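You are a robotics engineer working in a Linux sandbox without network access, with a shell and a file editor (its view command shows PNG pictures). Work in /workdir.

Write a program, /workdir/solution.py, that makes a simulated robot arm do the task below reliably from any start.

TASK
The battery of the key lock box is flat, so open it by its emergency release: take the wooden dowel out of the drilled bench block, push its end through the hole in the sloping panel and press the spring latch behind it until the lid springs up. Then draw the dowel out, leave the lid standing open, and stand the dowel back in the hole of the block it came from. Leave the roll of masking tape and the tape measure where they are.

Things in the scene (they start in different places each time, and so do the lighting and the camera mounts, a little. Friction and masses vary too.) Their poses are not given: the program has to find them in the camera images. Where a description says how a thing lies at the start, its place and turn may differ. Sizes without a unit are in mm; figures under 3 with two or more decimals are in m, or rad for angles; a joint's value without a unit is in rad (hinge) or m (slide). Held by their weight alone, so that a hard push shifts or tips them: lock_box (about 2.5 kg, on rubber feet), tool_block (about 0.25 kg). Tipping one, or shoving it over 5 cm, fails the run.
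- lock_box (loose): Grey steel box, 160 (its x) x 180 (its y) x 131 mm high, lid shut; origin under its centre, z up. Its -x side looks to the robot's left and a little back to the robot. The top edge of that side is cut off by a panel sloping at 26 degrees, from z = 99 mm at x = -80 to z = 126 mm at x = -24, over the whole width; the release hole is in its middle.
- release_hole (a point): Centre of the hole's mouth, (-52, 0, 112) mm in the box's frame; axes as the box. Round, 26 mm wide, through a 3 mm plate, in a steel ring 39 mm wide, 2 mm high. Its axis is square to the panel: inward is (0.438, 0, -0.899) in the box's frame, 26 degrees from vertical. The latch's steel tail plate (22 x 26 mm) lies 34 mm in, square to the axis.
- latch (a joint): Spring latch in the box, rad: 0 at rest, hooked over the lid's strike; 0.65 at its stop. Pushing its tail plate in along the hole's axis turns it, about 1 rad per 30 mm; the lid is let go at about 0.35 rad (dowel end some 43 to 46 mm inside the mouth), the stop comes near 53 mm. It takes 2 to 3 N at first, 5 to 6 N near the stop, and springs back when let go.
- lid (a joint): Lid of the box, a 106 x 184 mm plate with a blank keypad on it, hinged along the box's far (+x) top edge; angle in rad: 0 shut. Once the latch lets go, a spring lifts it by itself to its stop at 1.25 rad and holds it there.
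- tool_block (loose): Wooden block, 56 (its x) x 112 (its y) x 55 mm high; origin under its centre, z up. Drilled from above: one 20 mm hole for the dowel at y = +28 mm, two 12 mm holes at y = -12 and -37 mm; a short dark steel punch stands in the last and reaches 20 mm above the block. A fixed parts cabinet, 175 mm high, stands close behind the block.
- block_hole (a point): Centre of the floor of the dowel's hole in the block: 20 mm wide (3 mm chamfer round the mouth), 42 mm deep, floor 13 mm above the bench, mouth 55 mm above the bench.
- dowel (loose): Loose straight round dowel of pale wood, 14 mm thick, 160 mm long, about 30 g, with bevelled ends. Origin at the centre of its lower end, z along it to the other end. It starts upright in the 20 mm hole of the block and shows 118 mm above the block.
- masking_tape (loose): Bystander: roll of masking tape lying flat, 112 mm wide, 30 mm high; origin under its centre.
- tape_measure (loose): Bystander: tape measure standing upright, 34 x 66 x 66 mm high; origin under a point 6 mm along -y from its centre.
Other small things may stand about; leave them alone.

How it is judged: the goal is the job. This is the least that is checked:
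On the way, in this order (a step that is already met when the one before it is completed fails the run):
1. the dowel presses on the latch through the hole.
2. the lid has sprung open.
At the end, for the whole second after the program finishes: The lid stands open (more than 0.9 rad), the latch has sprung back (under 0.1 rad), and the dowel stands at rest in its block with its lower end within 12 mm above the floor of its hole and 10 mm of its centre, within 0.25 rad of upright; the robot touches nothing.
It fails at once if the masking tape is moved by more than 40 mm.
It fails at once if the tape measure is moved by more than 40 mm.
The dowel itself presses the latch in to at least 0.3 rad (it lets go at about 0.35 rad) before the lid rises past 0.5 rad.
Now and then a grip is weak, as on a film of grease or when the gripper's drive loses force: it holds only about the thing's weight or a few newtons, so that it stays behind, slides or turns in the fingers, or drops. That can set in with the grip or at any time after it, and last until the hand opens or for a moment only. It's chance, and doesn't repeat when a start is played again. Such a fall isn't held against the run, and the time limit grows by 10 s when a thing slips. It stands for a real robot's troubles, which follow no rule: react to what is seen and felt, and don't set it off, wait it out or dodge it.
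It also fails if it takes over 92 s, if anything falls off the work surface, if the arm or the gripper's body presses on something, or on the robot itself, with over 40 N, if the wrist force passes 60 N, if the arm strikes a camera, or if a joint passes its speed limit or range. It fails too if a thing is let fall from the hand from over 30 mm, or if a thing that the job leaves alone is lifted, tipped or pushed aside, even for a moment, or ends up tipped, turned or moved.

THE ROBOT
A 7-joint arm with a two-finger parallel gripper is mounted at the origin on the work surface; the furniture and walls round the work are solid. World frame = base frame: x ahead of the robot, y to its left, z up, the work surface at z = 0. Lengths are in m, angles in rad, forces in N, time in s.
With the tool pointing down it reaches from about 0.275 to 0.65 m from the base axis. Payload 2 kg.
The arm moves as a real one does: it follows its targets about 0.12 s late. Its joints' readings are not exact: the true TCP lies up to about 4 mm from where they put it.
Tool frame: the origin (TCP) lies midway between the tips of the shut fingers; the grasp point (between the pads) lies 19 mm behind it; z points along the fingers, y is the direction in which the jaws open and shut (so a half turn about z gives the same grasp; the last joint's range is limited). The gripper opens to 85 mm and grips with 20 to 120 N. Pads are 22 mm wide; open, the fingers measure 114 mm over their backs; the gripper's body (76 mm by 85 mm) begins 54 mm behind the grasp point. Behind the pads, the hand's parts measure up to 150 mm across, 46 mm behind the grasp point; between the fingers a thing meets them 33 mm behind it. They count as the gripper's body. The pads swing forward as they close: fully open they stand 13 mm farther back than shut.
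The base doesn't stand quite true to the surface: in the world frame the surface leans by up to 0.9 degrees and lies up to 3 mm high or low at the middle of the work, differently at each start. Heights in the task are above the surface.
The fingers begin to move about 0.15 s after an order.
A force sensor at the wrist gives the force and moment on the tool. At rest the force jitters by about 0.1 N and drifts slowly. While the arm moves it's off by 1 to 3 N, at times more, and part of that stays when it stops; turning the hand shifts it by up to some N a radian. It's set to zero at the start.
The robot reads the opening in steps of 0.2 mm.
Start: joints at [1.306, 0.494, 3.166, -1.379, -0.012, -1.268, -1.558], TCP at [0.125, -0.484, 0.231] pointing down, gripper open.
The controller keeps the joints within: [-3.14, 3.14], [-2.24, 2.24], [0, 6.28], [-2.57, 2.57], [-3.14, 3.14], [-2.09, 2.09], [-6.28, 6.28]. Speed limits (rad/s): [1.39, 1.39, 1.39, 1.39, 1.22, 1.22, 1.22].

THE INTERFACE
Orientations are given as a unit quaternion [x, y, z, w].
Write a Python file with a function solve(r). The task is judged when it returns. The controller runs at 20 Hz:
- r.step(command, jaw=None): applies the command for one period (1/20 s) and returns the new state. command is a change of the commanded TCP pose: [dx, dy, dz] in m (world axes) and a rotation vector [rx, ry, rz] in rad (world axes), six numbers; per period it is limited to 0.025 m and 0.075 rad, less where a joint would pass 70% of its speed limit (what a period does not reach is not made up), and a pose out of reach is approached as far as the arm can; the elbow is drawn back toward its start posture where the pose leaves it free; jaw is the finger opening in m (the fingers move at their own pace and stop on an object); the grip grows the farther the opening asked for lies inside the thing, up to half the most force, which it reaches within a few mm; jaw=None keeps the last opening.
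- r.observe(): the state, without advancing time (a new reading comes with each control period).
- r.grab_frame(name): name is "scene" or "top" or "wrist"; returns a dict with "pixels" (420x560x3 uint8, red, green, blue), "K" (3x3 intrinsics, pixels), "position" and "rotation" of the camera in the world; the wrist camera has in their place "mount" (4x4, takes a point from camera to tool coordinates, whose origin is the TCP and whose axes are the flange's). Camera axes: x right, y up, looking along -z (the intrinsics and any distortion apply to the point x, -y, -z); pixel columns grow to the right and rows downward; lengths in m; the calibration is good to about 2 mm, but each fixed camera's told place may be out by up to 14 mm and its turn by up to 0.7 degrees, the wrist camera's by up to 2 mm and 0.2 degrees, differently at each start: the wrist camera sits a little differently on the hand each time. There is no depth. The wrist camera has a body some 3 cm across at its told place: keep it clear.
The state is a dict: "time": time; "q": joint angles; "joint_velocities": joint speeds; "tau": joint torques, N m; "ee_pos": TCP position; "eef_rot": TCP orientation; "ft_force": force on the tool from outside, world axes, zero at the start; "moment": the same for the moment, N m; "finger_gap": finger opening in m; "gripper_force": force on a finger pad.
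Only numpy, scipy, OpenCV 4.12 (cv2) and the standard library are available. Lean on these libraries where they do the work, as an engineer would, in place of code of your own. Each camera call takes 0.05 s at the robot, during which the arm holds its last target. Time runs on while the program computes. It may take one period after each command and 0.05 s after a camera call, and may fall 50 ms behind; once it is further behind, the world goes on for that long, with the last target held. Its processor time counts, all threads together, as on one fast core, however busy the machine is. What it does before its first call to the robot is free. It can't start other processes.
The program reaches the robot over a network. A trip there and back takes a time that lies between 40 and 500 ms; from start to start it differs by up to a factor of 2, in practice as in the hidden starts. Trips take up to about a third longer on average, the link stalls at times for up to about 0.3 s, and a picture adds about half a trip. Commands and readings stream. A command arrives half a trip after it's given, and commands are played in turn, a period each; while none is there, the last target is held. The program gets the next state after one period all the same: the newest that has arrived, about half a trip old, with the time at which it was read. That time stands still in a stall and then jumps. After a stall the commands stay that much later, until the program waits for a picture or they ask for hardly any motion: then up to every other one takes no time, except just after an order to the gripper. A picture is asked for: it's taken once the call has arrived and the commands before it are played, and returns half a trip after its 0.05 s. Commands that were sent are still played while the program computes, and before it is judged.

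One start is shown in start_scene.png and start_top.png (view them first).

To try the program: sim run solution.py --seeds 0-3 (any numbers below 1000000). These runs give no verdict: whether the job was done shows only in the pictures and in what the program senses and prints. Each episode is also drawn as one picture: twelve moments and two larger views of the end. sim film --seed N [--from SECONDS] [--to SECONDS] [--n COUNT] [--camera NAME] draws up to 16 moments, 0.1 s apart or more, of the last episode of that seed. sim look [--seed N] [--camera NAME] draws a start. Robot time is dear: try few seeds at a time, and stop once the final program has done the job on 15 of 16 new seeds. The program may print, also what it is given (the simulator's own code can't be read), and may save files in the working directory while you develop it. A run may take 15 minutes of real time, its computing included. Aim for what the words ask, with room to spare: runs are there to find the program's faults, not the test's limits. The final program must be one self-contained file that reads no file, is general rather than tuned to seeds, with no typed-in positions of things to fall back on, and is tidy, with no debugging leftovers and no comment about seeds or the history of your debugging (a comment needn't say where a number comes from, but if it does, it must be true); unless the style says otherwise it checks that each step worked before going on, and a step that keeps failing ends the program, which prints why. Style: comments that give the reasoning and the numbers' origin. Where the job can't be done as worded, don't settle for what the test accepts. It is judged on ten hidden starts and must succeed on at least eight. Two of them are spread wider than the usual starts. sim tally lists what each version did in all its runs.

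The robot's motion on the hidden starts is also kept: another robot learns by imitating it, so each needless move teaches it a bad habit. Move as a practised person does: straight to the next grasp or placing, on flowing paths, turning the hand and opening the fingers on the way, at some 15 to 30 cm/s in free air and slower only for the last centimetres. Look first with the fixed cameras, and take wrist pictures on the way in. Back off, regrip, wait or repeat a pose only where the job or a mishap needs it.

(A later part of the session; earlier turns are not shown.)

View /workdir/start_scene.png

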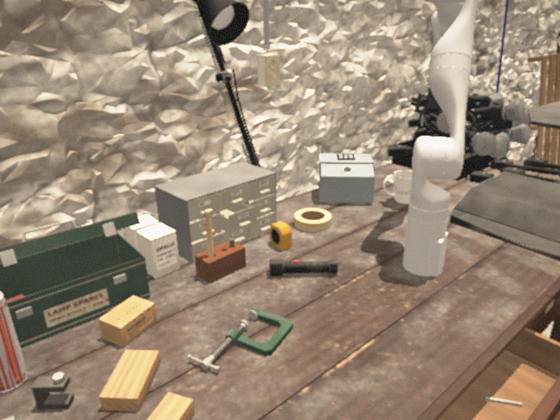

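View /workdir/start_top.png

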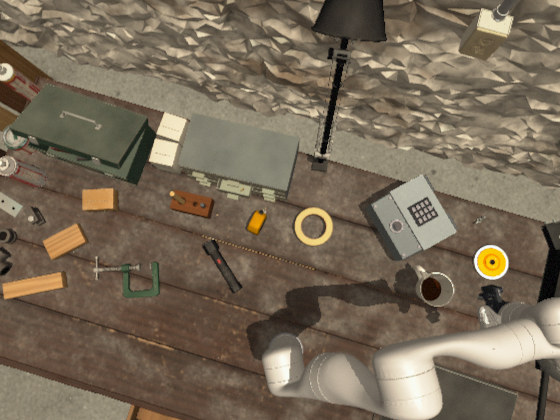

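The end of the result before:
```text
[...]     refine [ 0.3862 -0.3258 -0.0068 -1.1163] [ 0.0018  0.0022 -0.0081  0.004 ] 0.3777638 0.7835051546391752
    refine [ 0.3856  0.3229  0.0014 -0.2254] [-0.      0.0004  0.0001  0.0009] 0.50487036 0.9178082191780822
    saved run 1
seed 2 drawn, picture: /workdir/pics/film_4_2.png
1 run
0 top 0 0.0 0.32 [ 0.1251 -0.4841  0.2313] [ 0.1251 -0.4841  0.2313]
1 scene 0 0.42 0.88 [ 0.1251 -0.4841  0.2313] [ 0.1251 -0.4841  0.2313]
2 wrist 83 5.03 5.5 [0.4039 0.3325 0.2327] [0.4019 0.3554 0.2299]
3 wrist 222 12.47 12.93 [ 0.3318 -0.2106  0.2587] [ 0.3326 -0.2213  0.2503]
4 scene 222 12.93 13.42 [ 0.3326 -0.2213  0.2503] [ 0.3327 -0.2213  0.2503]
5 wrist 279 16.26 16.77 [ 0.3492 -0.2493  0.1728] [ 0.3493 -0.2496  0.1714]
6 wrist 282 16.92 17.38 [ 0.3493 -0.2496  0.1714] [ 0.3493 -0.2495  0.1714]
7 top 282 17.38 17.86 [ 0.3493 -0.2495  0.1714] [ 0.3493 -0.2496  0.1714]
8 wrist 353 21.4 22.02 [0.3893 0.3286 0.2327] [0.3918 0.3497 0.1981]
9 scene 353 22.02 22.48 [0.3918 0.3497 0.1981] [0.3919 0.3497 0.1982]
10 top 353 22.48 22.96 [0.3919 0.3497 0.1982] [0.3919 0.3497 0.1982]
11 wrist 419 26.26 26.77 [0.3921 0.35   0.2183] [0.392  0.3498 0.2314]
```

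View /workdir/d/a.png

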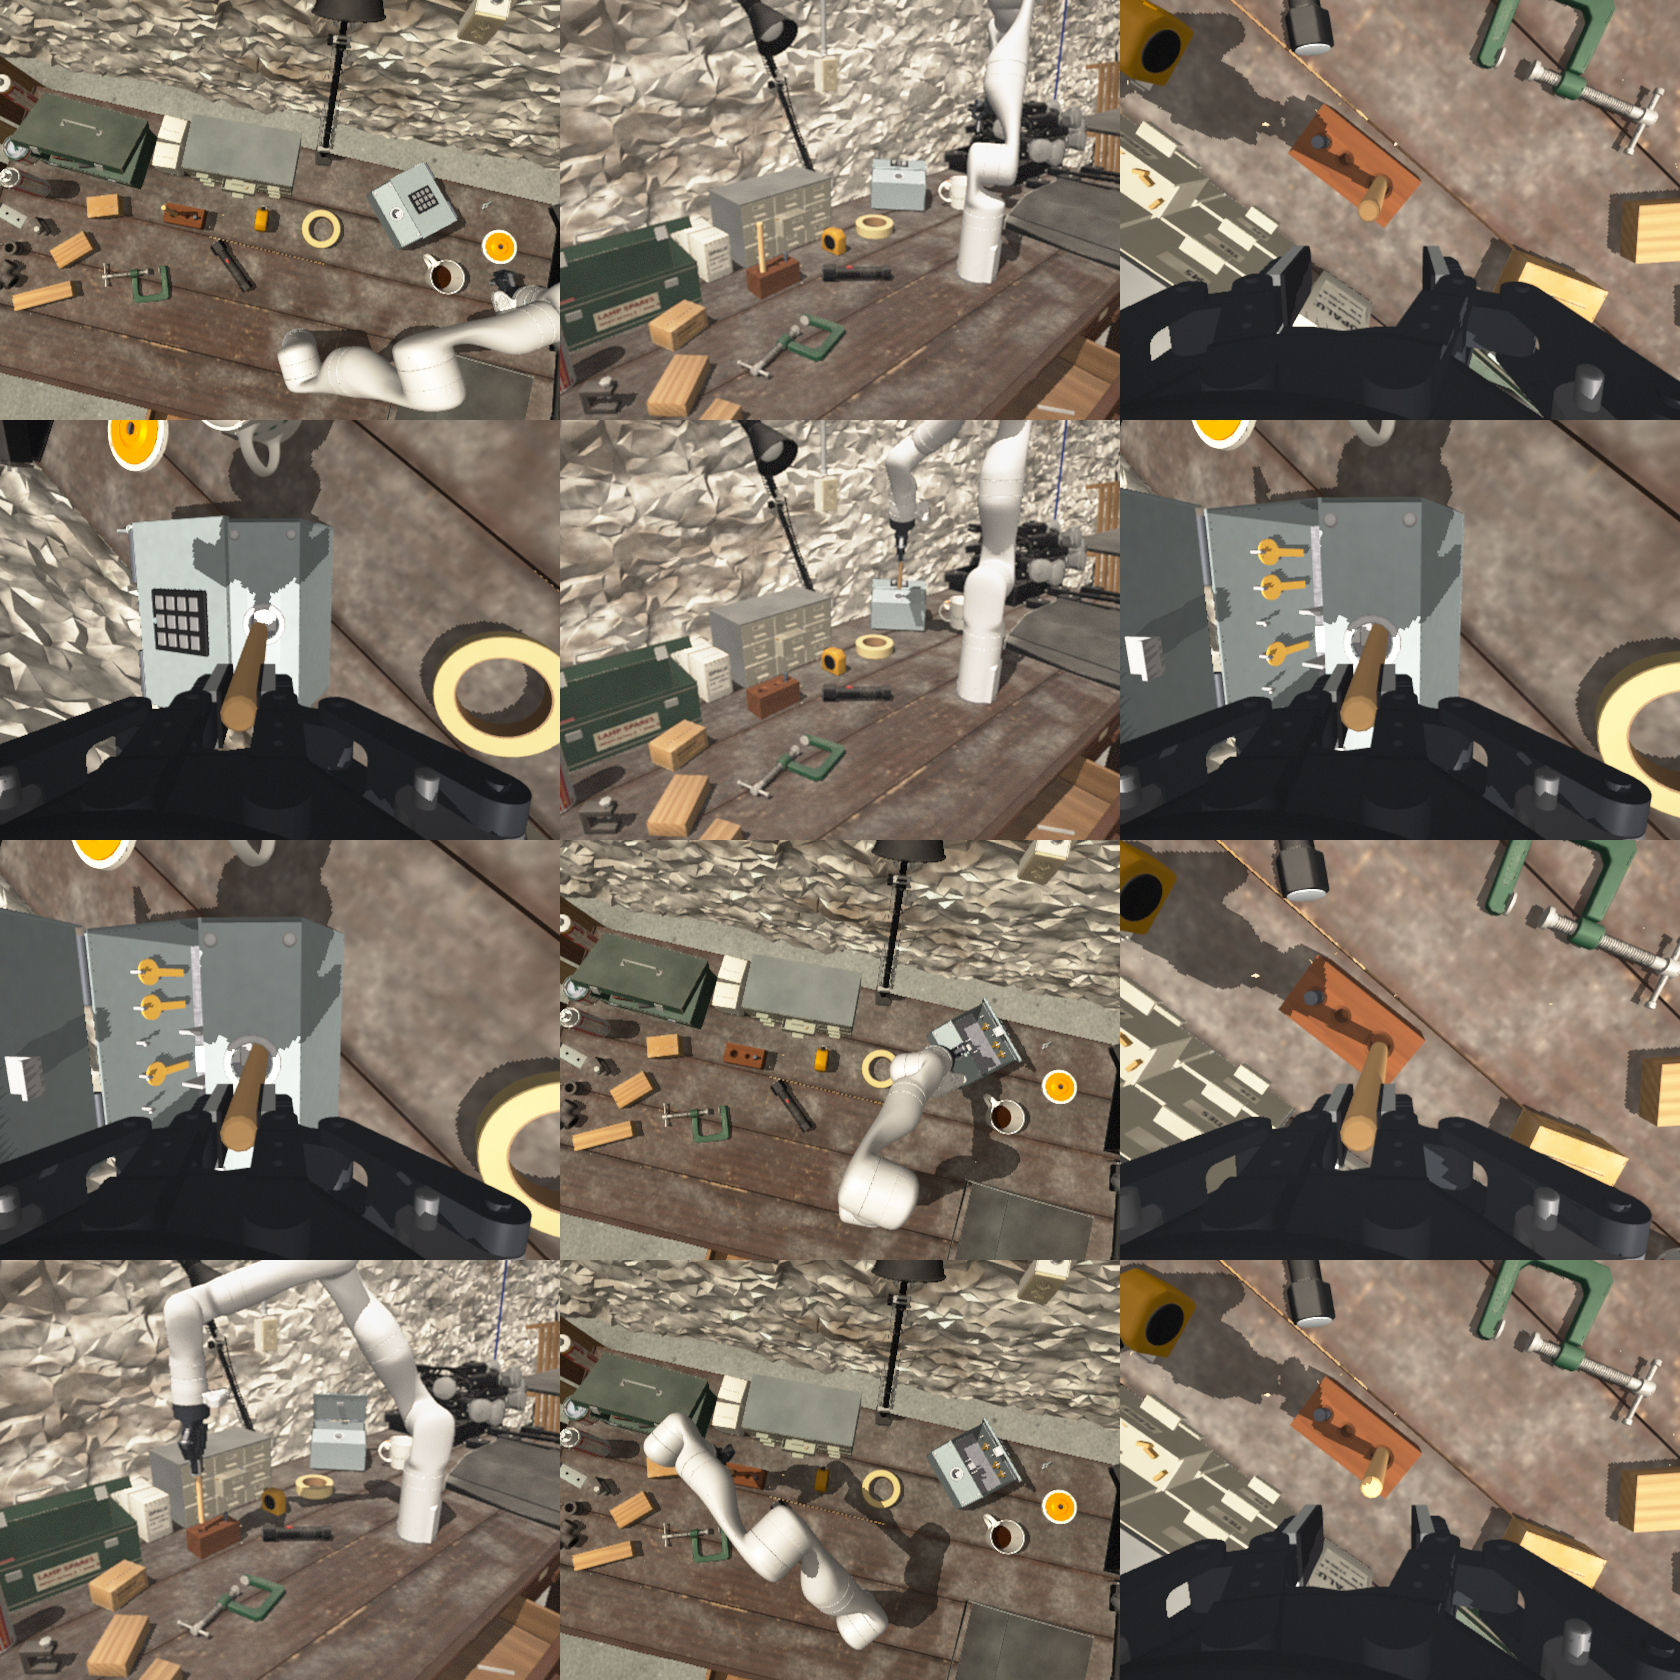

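```bash
cd /workdir; python3 plog.py 1 100 170 3; python3 plog.py 1 170 222 6;  python3 plog.py 1 222 310 2; python3 plog.py 1 345 410 3; python3 show.py 1 3 5 8 11 >/dev/null
```

View /workdir/d/a.png

```text
102 6.52 [392.3 350.1 173.4] err [  0.47  -0.1  -36.21] F [-0.02  0.45  0.06] M [-0.05 -0.07  0.  ] None 50.1 0.0
105 6.66 [391.9 349.8 154.8] err [ -0.07   0.01 -18.47] F [-0.81  0.13  0.94] M [-0.06 -0.07 -0.  ] None 50.1 0.0
108 6.81 [391.7 349.6 141.8] err [-0.29  0.09 -5.43] F [ 0.97 -0.01 -0.02] M [-0.06 -0.07  0.  ] 0.013 50.1 0.0
111 6.96 [391.7 349.6 136.8] err [-0.29  0.08 -0.46] F [ 0.17 -0.29  0.14] M [-0.05 -0.06  0.  ] 0.013 50.1 0.0
114 7.12 [391.8 349.7 136.2] err [-0.11  0.02  0.16] F [ 0.08 -0.17 -0.06] M [-0.05 -0.06  0.  ] 0.013 49.5 0.0
117 7.26 [391.9 349.8 136.3] err [-0.03 -0.    0.06] F [-0.1  -0.18 -0.05] M [-0.05 -0.06 -0.  ] 0.012 29.2 0.0
120 7.41 [391.9 349.8 136.4] err [ 0.01 -0.03 -0.02] F [-0.16 -0.45 -0.19] M [-0.04 -0.08 -0.  ] 0.012 13.3 18.2
123 7.56 [391.9 349.8 136.4] err [-0.01 -0.04 -0.02] F [-0.15 -0.27 -0.23] M [-0.04 -0.08  0.  ] 0.012 13.3 18.3
126 7.72 [391.9 349.8 136.4] err [ 0.01 -0.04 -0.07] F [-0.06 -0.31 -0.26] M [-0.05 -0.08  0.  ] 0.011 12.9 41.4
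129 7.87 [391.9 349.8 136.4] err [ 0.01 -0.03 -0.07] F [-0.18 -0.39 -0.32] M [-0.05 -0.08 -0.  ] 0.011 12.9 41.4
132 8.01 [391.9 349.8 136.4] err [ 0.01 -0.03 -0.07] F [-0.11 -0.32 -0.33] M [-0.05 -0.09  0.  ] 0.011 12.9 41.4
135 8.16 [392.  349.8 136.5] err [ 0.03 -0.02 -0.12] F [-0.11 -0.33 -0.34] M [-0.06 -0.1  -0.  ] 0.011 12.5 58.3
138 8.32 [391.9 349.8 136.5] err [ 0.02 -0.02 -0.11] F [-0.14 -0.24 -0.42] M [-0.06 -0.09  0.01] 0.01 12.5 58.3
141 8.45 [392.  349.8 136.5] err [ 0.02 -0.01 -0.11] F [-0.19 -0.23 -0.4 ] M [-0.07 -0.1   0.  ] 0.01 12.5 58.3
144 8.61 [392.  349.8 136.5] err [ 0.02 -0.01 -0.11] F [-0.19 -0.14 -0.37] M [-0.06 -0.1   0.  ] 0.01 12.5 58.3
147 8.76 [392.  349.8 136.5] err [ 0.03  0.   -0.11] F [-0.18 -0.28 -0.39] M [-0.07 -0.09  0.  ] 0.009 12.5 58.3
150 8.91 [392.  349.8 136.5] err [ 0.03  0.01 -0.12] F [-0.15 -0.3  -0.44] M [-0.08 -0.1   0.  ] 0.009 12.5 58.3
153 9.06 [392.  349.8 136.5] err [ 0.03  0.01 -0.12] F [-0.19 -0.22 -0.5 ] M [-0.07 -0.09  0.  ] 0.009 12.5 58.3
156 9.21 [392.  349.8 136.5] err [0.03 0.02 0.03] F [-0.17 -0.18 -0.47] M [-0.07 -0.09  0.  ] None 12.5 58.3
159 9.36 [392.  349.8 136.5] err [0.03 0.02 5.33] F [-0.13 -0.1  -0.45] M [-0.08 -0.09  0.  ] None 12.5 58.3
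162 9.52 [392.  349.8 136.5] err [ 0.02  0.03 22.52] F [-0.21 -0.26 -0.47] M [-0.08 -0.1   0.  ] None 12.5 58.3
165 9.65 [391.8 349.7 137.1] err [ 0.06 -0.22 44.88] F [0.05 0.12 0.61] M [-0.05 -0.06 -0.  ] None 12.5 58.3
168 9.82 [391.6 349.5 145.8] err [ 3.37 -5.47 64.09] F [-0.42  0.29  2.02] M [-0.05 -0.07  0.01] None 12.5 58.3
174 10.1 [391.6 348.6 186. ] err [ 33.74 -51.19  73.52] F [0.48 0.11 1.03] M [-0.02 -0.04 -0.01] None 12.5 58.3
180 10.42 [387.  312.6 244.6] err [ 56.21 -86.38  35.74] F [-0.49 -0.72 -0.66] M [ 0.03 -0.03 -0.  ] None 12.5 58.3
186 10.71 [377.9 242.  275.6] err [ 60.86 -94.11  10.83] F [ 1.31 -1.17 -0.04] M [ 0.06 -0.06 -0.  ] None 12.5 58.3
192 11.01 [367.8 163.2 291. ] err [ 61.11 -94.38  -6.06] F [ 0.18  0.14 -0.16] M [ 0.13 -0.06 -0.01] None 12.5 58.4
198 11.31 [357.9  83.1 298.4] err [ 60.62 -92.65 -20.37] F [-0.62 -0.29  0.03] M [ 0.2  -0.07 -0.02] None 12.5 58.3
204 11.62 [348.3   0.5 299.7] err [ 58.15 -87.2  -34.3 ] F [ 0.68 -0.69  1.05] M [ 0.27 -0.06 -0.02] None 12.5 58.3
210 11.9 [340.3 -75.4 295.3] err [ 56.17 -82.56 -54.48] F [-0.42 -0.01 -0.68] M [ 0.34 -0.06 -0.02] None 12.5 58.3
216 12.2 [ 333.6 -154.8  282.3] err [ 29.7  -41.87 -52.53] F [0.21 1.07 0.1 ] M [ 0.4  -0.07 -0.03] None 12.5 58.3
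222 13.46 [ 332.7 -221.3  250.4] err [-0.08 -0.12  0.03] F [-0.15 -0.28  0.2 ] M [ 0.46 -0.06 -0.03] None 12.5 58.4
224 13.56 [ 332.7 -221.3  250.4] err [-0.16  0.05 -0.87] F [-0.13 -0.29  0.2 ] M [ 0.45 -0.05 -0.03] None 12.5 58.4
226 13.66 [ 332.7 -221.3  250.3] err [-0.42  0.6  -3.81] F [-0.06 -0.36  0.13] M [ 0.46 -0.06 -0.03] None 12.5 58.4
228 13.77 [ 332.7 -221.3  250.3] err [-0.85  1.53 -8.78] F [-0.04 -0.45  0.3 ] M [ 0.46 -0.06 -0.03] None 12.5 58.4
230 13.87 [ 332.7 -221.3  250.2] err [ -1.35   2.61 -14.42] F [-0.06 -0.32  0.26] M [ 0.46 -0.07 -0.03] None 12.5 58.4
232 13.96 [ 332.9 -221.5  249.3] err [ -1.66   3.44 -19.32] F [ 0.11 -0.45 -0.27] M [ 0.46 -0.06 -0.03] None 12.5 58.4
234 14.07 [ 333.6 -222.1  246.5] err [ -1.65   3.6  -21.96] F [ 0.22 -0.   -0.07] M [ 0.45 -0.06 -0.03] None 12.5 58.4
236 14.16 [ 334.4 -223.   242.5] err [ -1.37   3.11 -23.01] F [ 0.52  0.24 -0.4 ] M [ 0.46 -0.06 -0.03] None 12.5 58.4
238 14.26 [ 335.5 -224.1  237. ] err [ -0.95   2.08 -22.48] F [ 0.02 -0.57  0.01] M [ 0.46 -0.06 -0.04] None 12.5 58.4
240 14.36 [ 336.5 -225.4  231.4] err [ -0.56   1.05 -21.72] F [ 0.04 -0.16  0.35] M [ 0.46 -0.06 -0.03] None 12.5 58.4
242 14.47 [ 337.6 -227.   225.6] err [ -0.25   0.27 -20.7 ] F [-0.35 -0.46  0.26] M [ 0.47 -0.06 -0.04] None 12.5 58.4
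244 14.56 [ 338.6 -228.6  221.2] err [ -0.13  -0.04 -20.88] F [-0.09 -0.89  0.34] M [ 0.46 -0.06 -0.03] None 12.5 58.4
246 14.67 [ 339.6 -230.7  216.2] err [ -0.08  -0.13 -20.36] F [ 0.59 -0.48 -0.46] M [ 0.46 -0.06 -0.03] None 12.5 58.4
248 14.77 [ 340.6 -232.6  211.7] err [ -0.08  -0.13 -20.02] F [-0.06 -0.63 -0.07] M [ 0.46 -0.06 -0.03] None 12.5 58.4
250 14.85 [ 341.4 -234.3  208. ] err [ -0.07  -0.12 -19.61] F [ 0.02 -0.67  0.51] M [ 0.46 -0.06 -0.03] None 12.5 58.4
252 14.96 [ 342.4 -236.4  203.1] err [ -0.07  -0.12 -16.86] F [-0.73 -0.23  0.18] M [ 0.46 -0.06 -0.03] None 12.5 58.4
254 15.06 [ 343.4 -238.4  198.6] err [ -0.08  -0.12 -13.98] F [-0.34 -0.18  0.05] M [ 0.46 -0.06 -0.03] None 12.5 58.4
256 15.17 [ 344.3 -240.3  194.1] err [ -0.1   -0.14 -10.96] F [-0.17 -0.83  0.27] M [ 0.46 -0.06 -0.03] None 12.5 58.4
258 15.26 [ 345.  -241.7  190.9] err [-0.13 -0.18 -9.43] F [-0.38 -0.91  0.24] M [ 0.46 -0.07 -0.03] None 12.5 58.4
260 15.36 [ 345.6 -242.9  188.3] err [-0.1  -0.13 -8.54] F [ 0.03 -0.66 -0.21] M [ 0.46 -0.06 -0.03] None 12.5 58.4
262 15.45 [ 345.9 -243.7  186.4] err [-0.13 -0.17 -8.45] F [ 0.04 -0.14 -0.02] M [ 0.45 -0.06 -0.03] None 12.5 58.4
264 15.56 [ 346.4 -244.4  184.6] err [-0.03 -0.21 -8.39] F [-0.45 -1.12 -2.65] M [ 0.66 -0.15 -0.02] None 12.5 58.7
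266 15.67 [ 346.8 -245.1  182.7] err [-0.01 -0.3  -8.32] F [ 0.08 -1.29 -2.9 ] M [ 0.72 -0.16 -0.04] None 12.5 58.7
268 15.77 [ 347.2 -245.9  180.9] err [ 0.01 -0.33 -8.31] F [-0.12 -1.38 -3.52] M [ 0.72 -0.18 -0.03] None 12.5 58.7
270 15.87 [ 347.6 -246.7  179.2] err [ 0.04 -0.28 -7.88] F [-0.39 -1.29 -3.65] M [ 0.68 -0.19 -0.03] None 12.5 58.7
272 15.97 [ 348.  -247.5  177.5] err [ 0.08 -0.14 -6.74] F [-0.31 -0.58 -3.53] M [ 0.61 -0.22 -0.03] None 12.5 58.8
274 16.07 [ 348.5 -248.2  175.8] err [ 0.17 -0.13 -5.  ] F [-0.14 -1.3  -4.42] M [ 0.73 -0.17 -0.03] None 12.5 58.9
276 16.16 [ 348.9 -248.8  174.2] err [ 0.25 -0.19 -3.32] F [-0.44 -1.7  -4.31] M [ 0.81 -0.13 -0.03] None 12.5 58.9
278 16.26 [ 349.2 -249.3  172.8] err [ 0.31 -0.34 -1.79] F [-0.03 -1.75 -4.16] M [ 0.9  -0.09 -0.04] None 12.5 58.9
280 16.86 [ 349.3 -249.6  171.4] err [ 0.33 -0.67 -0.38] F [-0.1  -2.03 -4.17] M [ 1.01 -0.09 -0.03] None 12.5 58.9
282 17.89 [ 349.3 -249.6  171.4] err [ 0.31 -0.65 -0.27] F [ 0.03 -2.15 -4.17] M [ 1.   -0.09 -0.03] None 12.5 58.9
284 17.99 [ 349.3 -249.6  171.4] err [ 0.31 -0.65  1.57] F [-0.12 -2.02 -4.27] M [ 1.   -0.09 -0.03] None 12.5 58.9
286 18.11 [ 349.3 -249.6  171.4] err [ 0.31 -0.65  7.57] F [-0.03 -2.05 -4.18] M [ 0.99 -0.1  -0.03] None 12.5 58.9
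288 18.2 [ 349.3 -249.6  171.4] err [ 0.31 -0.66 17.72] F [-0.09 -1.99 -4.21] M [ 1.   -0.09 -0.03] None 12.5 58.9
290 18.31 [ 349.1 -249.3  171.7] err [ 0.27 -0.77 29.18] F [ 0.37 -2.28 -3.91] M [ 1.11 -0.05 -0.03] None 12.5 58.9
292 18.41 [ 348.5 -248.2  173.5] err [ 0.23 -1.08 39.01] F [ 0.46 -2.96 -2.82] M [ 1.32  0.03 -0.03] None 12.5 58.8
294 18.51 [ 347.2 -245.8  178.7] err [ 0.11 -1.22 45.18] F [ 0.81 -2.7  -1.68] M [ 0.96 -0.05 -0.03] None 12.5 58.7
296 18.6 [ 345.8 -243.1  186.4] err [-0.14 -0.4  49.54] F [ 0.16 -0.55  0.91] M [ 0.45 -0.04 -0.04] None 12.5 58.4
298 18.71 [ 343.6 -238.8  197.2] err [-2.2   2.67 53.07] F [ 0.14 -0.46  0.09] M [ 0.45 -0.07 -0.04] None 12.5 58.4
300 18.81 [ 341.4 -234.3  207.9] err [-7.98 10.56 59.69] F [ 0.51 -0.18  0.1 ] M [ 0.46 -0.06 -0.04] None 12.5 58.4
302 18.9 [ 339.3 -230.   217.9] err [-17.84  23.93  67.64] F [ 0.26 -0.37  0.91] M [ 0.46 -0.06 -0.03] None 12.5 58.4
304 18.97 [ 337.8 -226.5  225.3] err [-29.98  40.39  76.36] F [ 0.24 -0.82  0.85] M [ 0.45 -0.07 -0.03] None 12.5 58.4
306 18.97 [ 337.8 -226.5  225.3] err [-43.14  58.3   91.58] F [ 0.24 -0.82  0.85] M [ 0.45 -0.07 -0.03] None 12.5 58.4
308 19.2 [ 333.3 -201.2  254.2] err [-49.55  68.21  68.05] F [-0.84 -0.4  -0.86] M [ 0.47 -0.05 -0.03] None 12.5 58.4
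345 21.05 [378.9 248.1 274. ] err [-55.24  90.51 -63.57] F [ 0.27 -0.77 -1.29] M [ 0.05 -0.05 -0.  ] None 12.5 58.4
348 21.21 [384.  287.9 260.1] err [-34.01  55.39 -58.94] F [-0.13 -1.63 -0.55] M [ 0.02 -0.04 -0.01] None 12.5 58.4
351 21.36 [388.3 321.2 239.7] err [-15.67  25.19 -40.76] F [ 0.01 -1.63 -0.73] M [ 0.02 -0.03 -0.  ] None 12.5 58.4
354 23.06 [391.9 349.7 198.2] err [-0.07  0.02 -0.04] F [-0.14 -0.03  0.25] M [-0.05 -0.06  0.  ] None 12.5 58.4
357 23.22 [391.9 349.7 198.2] err [-0.08  0.02 -2.48] F [ 0.04 -0.17  0.25] M [-0.06 -0.06  0.  ] None 12.5 58.4
360 23.37 [391.9 349.7 198.2] err [-0.07  0.05 -7.8 ] F [ 0.02 -0.2  -0.03] M [-0.05 -0.06  0.  ] None 12.5 58.4
363 23.52 [391.9 349.8 197.3] err [ -0.03   0.01 -13.  ] F [-0.19 -0.15 -0.06] M [-0.05 -0.06  0.01] None 12.5 58.4
366 23.66 [392.  349.8 194.2] err [  0.02  -0.   -15.82] F [ 0.16 -0.1   0.24] M [-0.06 -0.06 -0.  ] None 12.5 58.4
369 23.81 [391.9 349.8 188.6] err [ -0.02   0.   -16.28] F [-0.37  0.07 -0.19] M [-0.05 -0.06  0.  ] None 12.5 58.4
372 23.97 [391.9 349.8 182.2] err [ -0.07   0.01 -16.61] F [-0.72 -0.03  0.54] M [-0.05 -0.06  0.  ] None 12.5 58.4
375 24.12 [391.9 349.7 176.2] err [ -0.08   0.02 -18.89] F [ 0.4  -0.23  0.28] M [-0.05 -0.07 -0.  ] None 12.5 58.4
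378 24.24 [391.9 349.8 171.1] err [ -0.07   0.01 -22.72] F [ 0.   -0.12 -0.05] M [-0.05 -0.06  0.  ] None 12.5 58.4
381 24.41 [391.9 349.8 163.3] err [ -0.02  -0.   -22.13] F [-0.29 -0.06  0.22] M [-0.05 -0.06  0.  ] None 12.5 58.4
384 24.56 [391.9 349.7 156.4] err [ -0.12   0.03 -17.88] F [-0.01  0.4  -0.22] M [-0.05 -0.06  0.  ] None 12.5 58.4
387 24.71 [391.9 349.8 148.4] err [ -0.03  -0.   -10.04] F [-0.72  0.15  0.71] M [-0.05 -0.06 -0.  ] 0.04 12.5 58.4
390 24.87 [391.8 349.6 141. ] err [-0.2   0.06 -2.67] F [-0.04 -0.27  0.45] M [-0.05 -0.06  0.  ] 0.04 12.5 58.4
393 25.01 [391.8 349.6 138.4] err [-0.2   0.06 -0.07] F [ 0.13 -0.39  0.27] M [-0.06 -0.06 -0.01] 0.04 12.5 58.4
396 25.16 [391.8 349.7 138.1] err [-0.16  0.04  1.07] F [-0.06 -0.14  0.2 ] M [-0.06 -0.07 -0.  ] None 14.0 1.4
399 25.32 [391.9 349.8 138.3] err [-0.03  0.   10.02] F [-0.15 -0.19  0.07] M [-0.05 -0.06  0.  ] None 37.0 0.0
402 25.46 [391.9 349.8 138.3] err [-0.01 -0.   30.01] F [-0.01 -0.13  0.01] M [-0.05 -0.06 -0.  ] None 40.0 0.0
405 25.61 [391.8 349.7 139.6] err [-0.11  0.03 51.21] F [-0.04 -0.25  0.45] M [-0.06 -0.07 -0.  ] None 40.0 0.0
408 25.76 [391.7 349.5 148.8] err [-0.27  0.1  64.03] F [0.52 0.73 0.53] M [-0.05 -0.07  0.  ] None 40.0 0.0
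```

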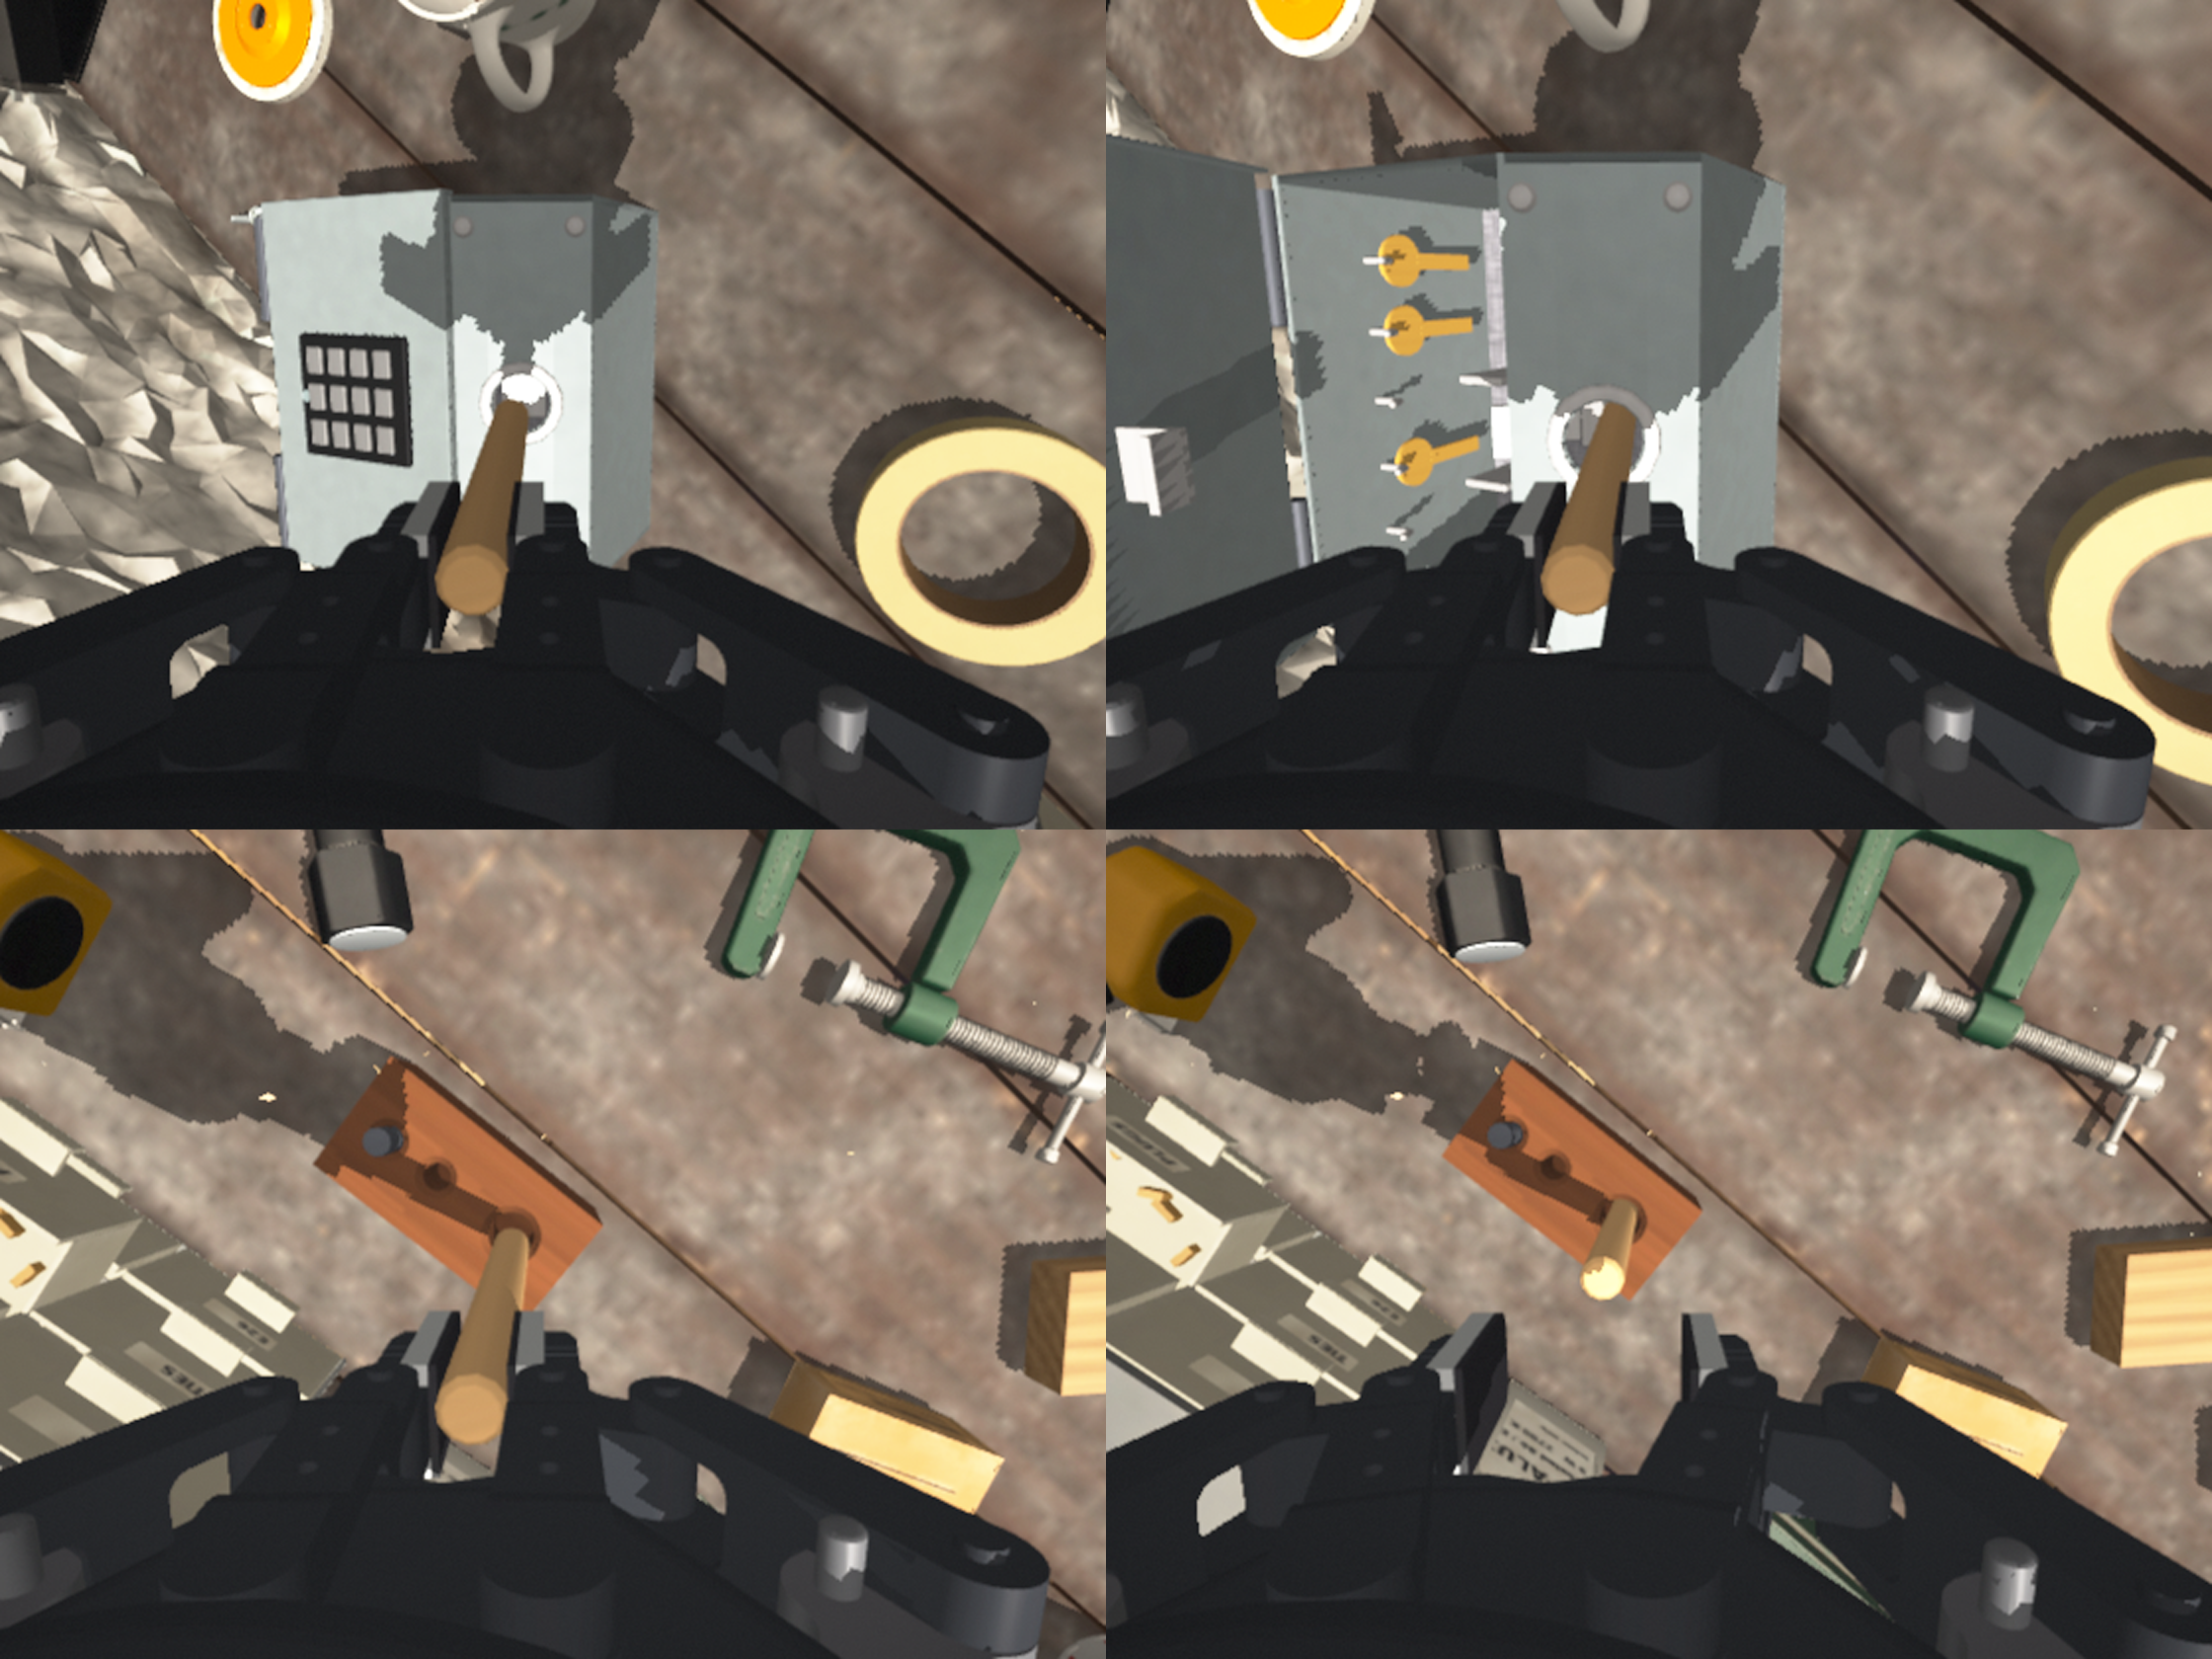

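```bash
cd /workdir; cat > t4.py <<'E'
from vis import *
import pickle
ims=[]
for i in list(range(2,10)):
    im=cv2.imread('pics/look_%d.png'%i)[...,::-1].astype('f4')
    b=cv2.GaussianBlur(im,(0,0),1.0)
    rg,gb=chroma(b);L=np.log(b.mean(2)+8)
    f=np.dstack([rg,gb,L]);m=np.median(f[200:330,170:420].reshape(-1,3),0);print(m,f[140:160,220:270].mean((0,1))-m,f[290:330,170:250].std((0,1)))
    d=f-m
    mask=(d[...,0]>.25)|(abs(d[...,1])>.17)|(d[...,2]>.5)|((d[...,0]<-.085)&(abs(d[...,2])>.15))|(d[...,0]<-.15)
    mask=cv2.morphologyEx(mask.astype('u1'),cv2.MORPH_OPEN,np.ones((4,4),'u1'))
    big=cv2.morphologyEx(cv2.morphologyEx(mask,cv2.MORPH_CLOSE,np.ones((5,5),'u1')),cv2.MORPH_OPEN,cv2.getStructuringElement(2,(35,35)))
    o=im[...,::-1].copy();o[mask>0,2]=255;o[big>0,0]=255;ims.append(o[80:400])
d=pickle.load(open('d/run1.pkl','rb'))
for i in (2,3,8,7):
    im=d['frames'][i]['f']['pixels'].astype('f4');rg,gb=chroma(im)
    w=np.exp(-.5*(((rg-.27)/.13)**2+((gb-.5)/.16)**2));ims.append(np.dstack([w*255]*3)[80:400])
cv2.imwrite('d/a.png',np.vstack([np.hstack(ims[i:i+3]) for i in range(0,12,3)]))
E
python3 t4.py
```

View /workdir/d/a.png

```text
[0.12643647 0.11431861 4.6555643 ] [-0.08981614 -0.05126893  0.384058  ] [0.0237646  0.01724719 0.0665412 ]
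[0.12410975 0.14971638 4.7765923 ] [-0.16446851 -0.17292528  0.1700697 ] [0.0373025  0.02563944 0.13423593]
[0.15672445 0.17397761 4.7346873 ] [-0.20050232 -0.22081415  0.20914268] [0.02627609 0.01999544 0.08260157]
[0.12644887 0.11439896 4.635855  ] [-0.13810654 -0.12629183  0.17405891] [0.02175035 0.01875129 0.05827704]
[0.12750816 0.13356376 4.598119  ] [-0.15015087 -0.14343002  0.28379345] [0.01974192 0.0197369  0.07088318]
[0.1706469  0.20241714 4.756914  ] [-0.22636895 -0.25476897  0.22406292] [0.02871285 0.02275432 0.09252985]
[0.13496876 0.15031457 4.732746  ] [-0.15949732 -0.15800244  0.24131632] [0.03090488 0.01969886 0.07545294]
[0.1466546 0.1484189 4.6800337] [-0.09978774 -0.0467539   0.40139866] [0.01967838 0.01727863 0.06185335]
[ WARN:0@1.744] global loadsave.cpp:1063 imwrite_ Unsupported depth image for selected encoder is fallbacked to CV_8U.
```

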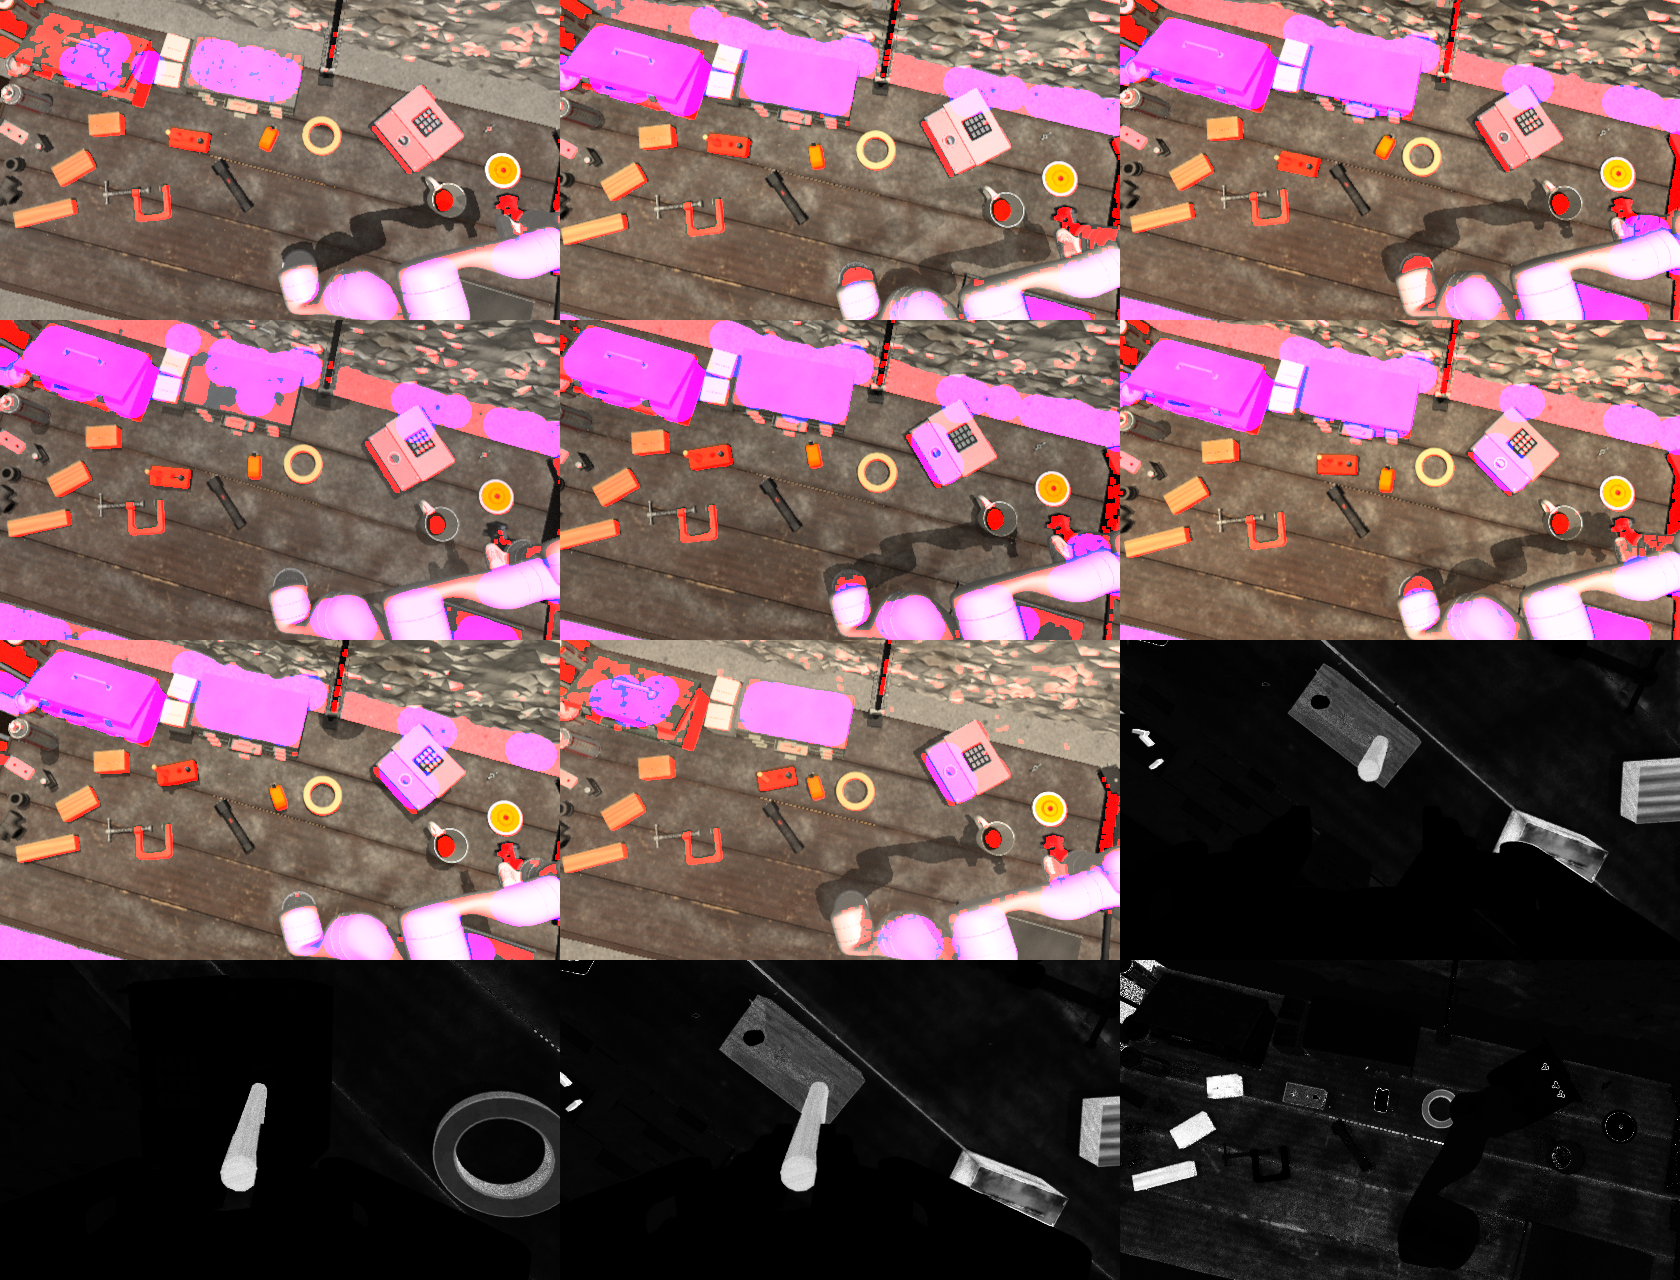

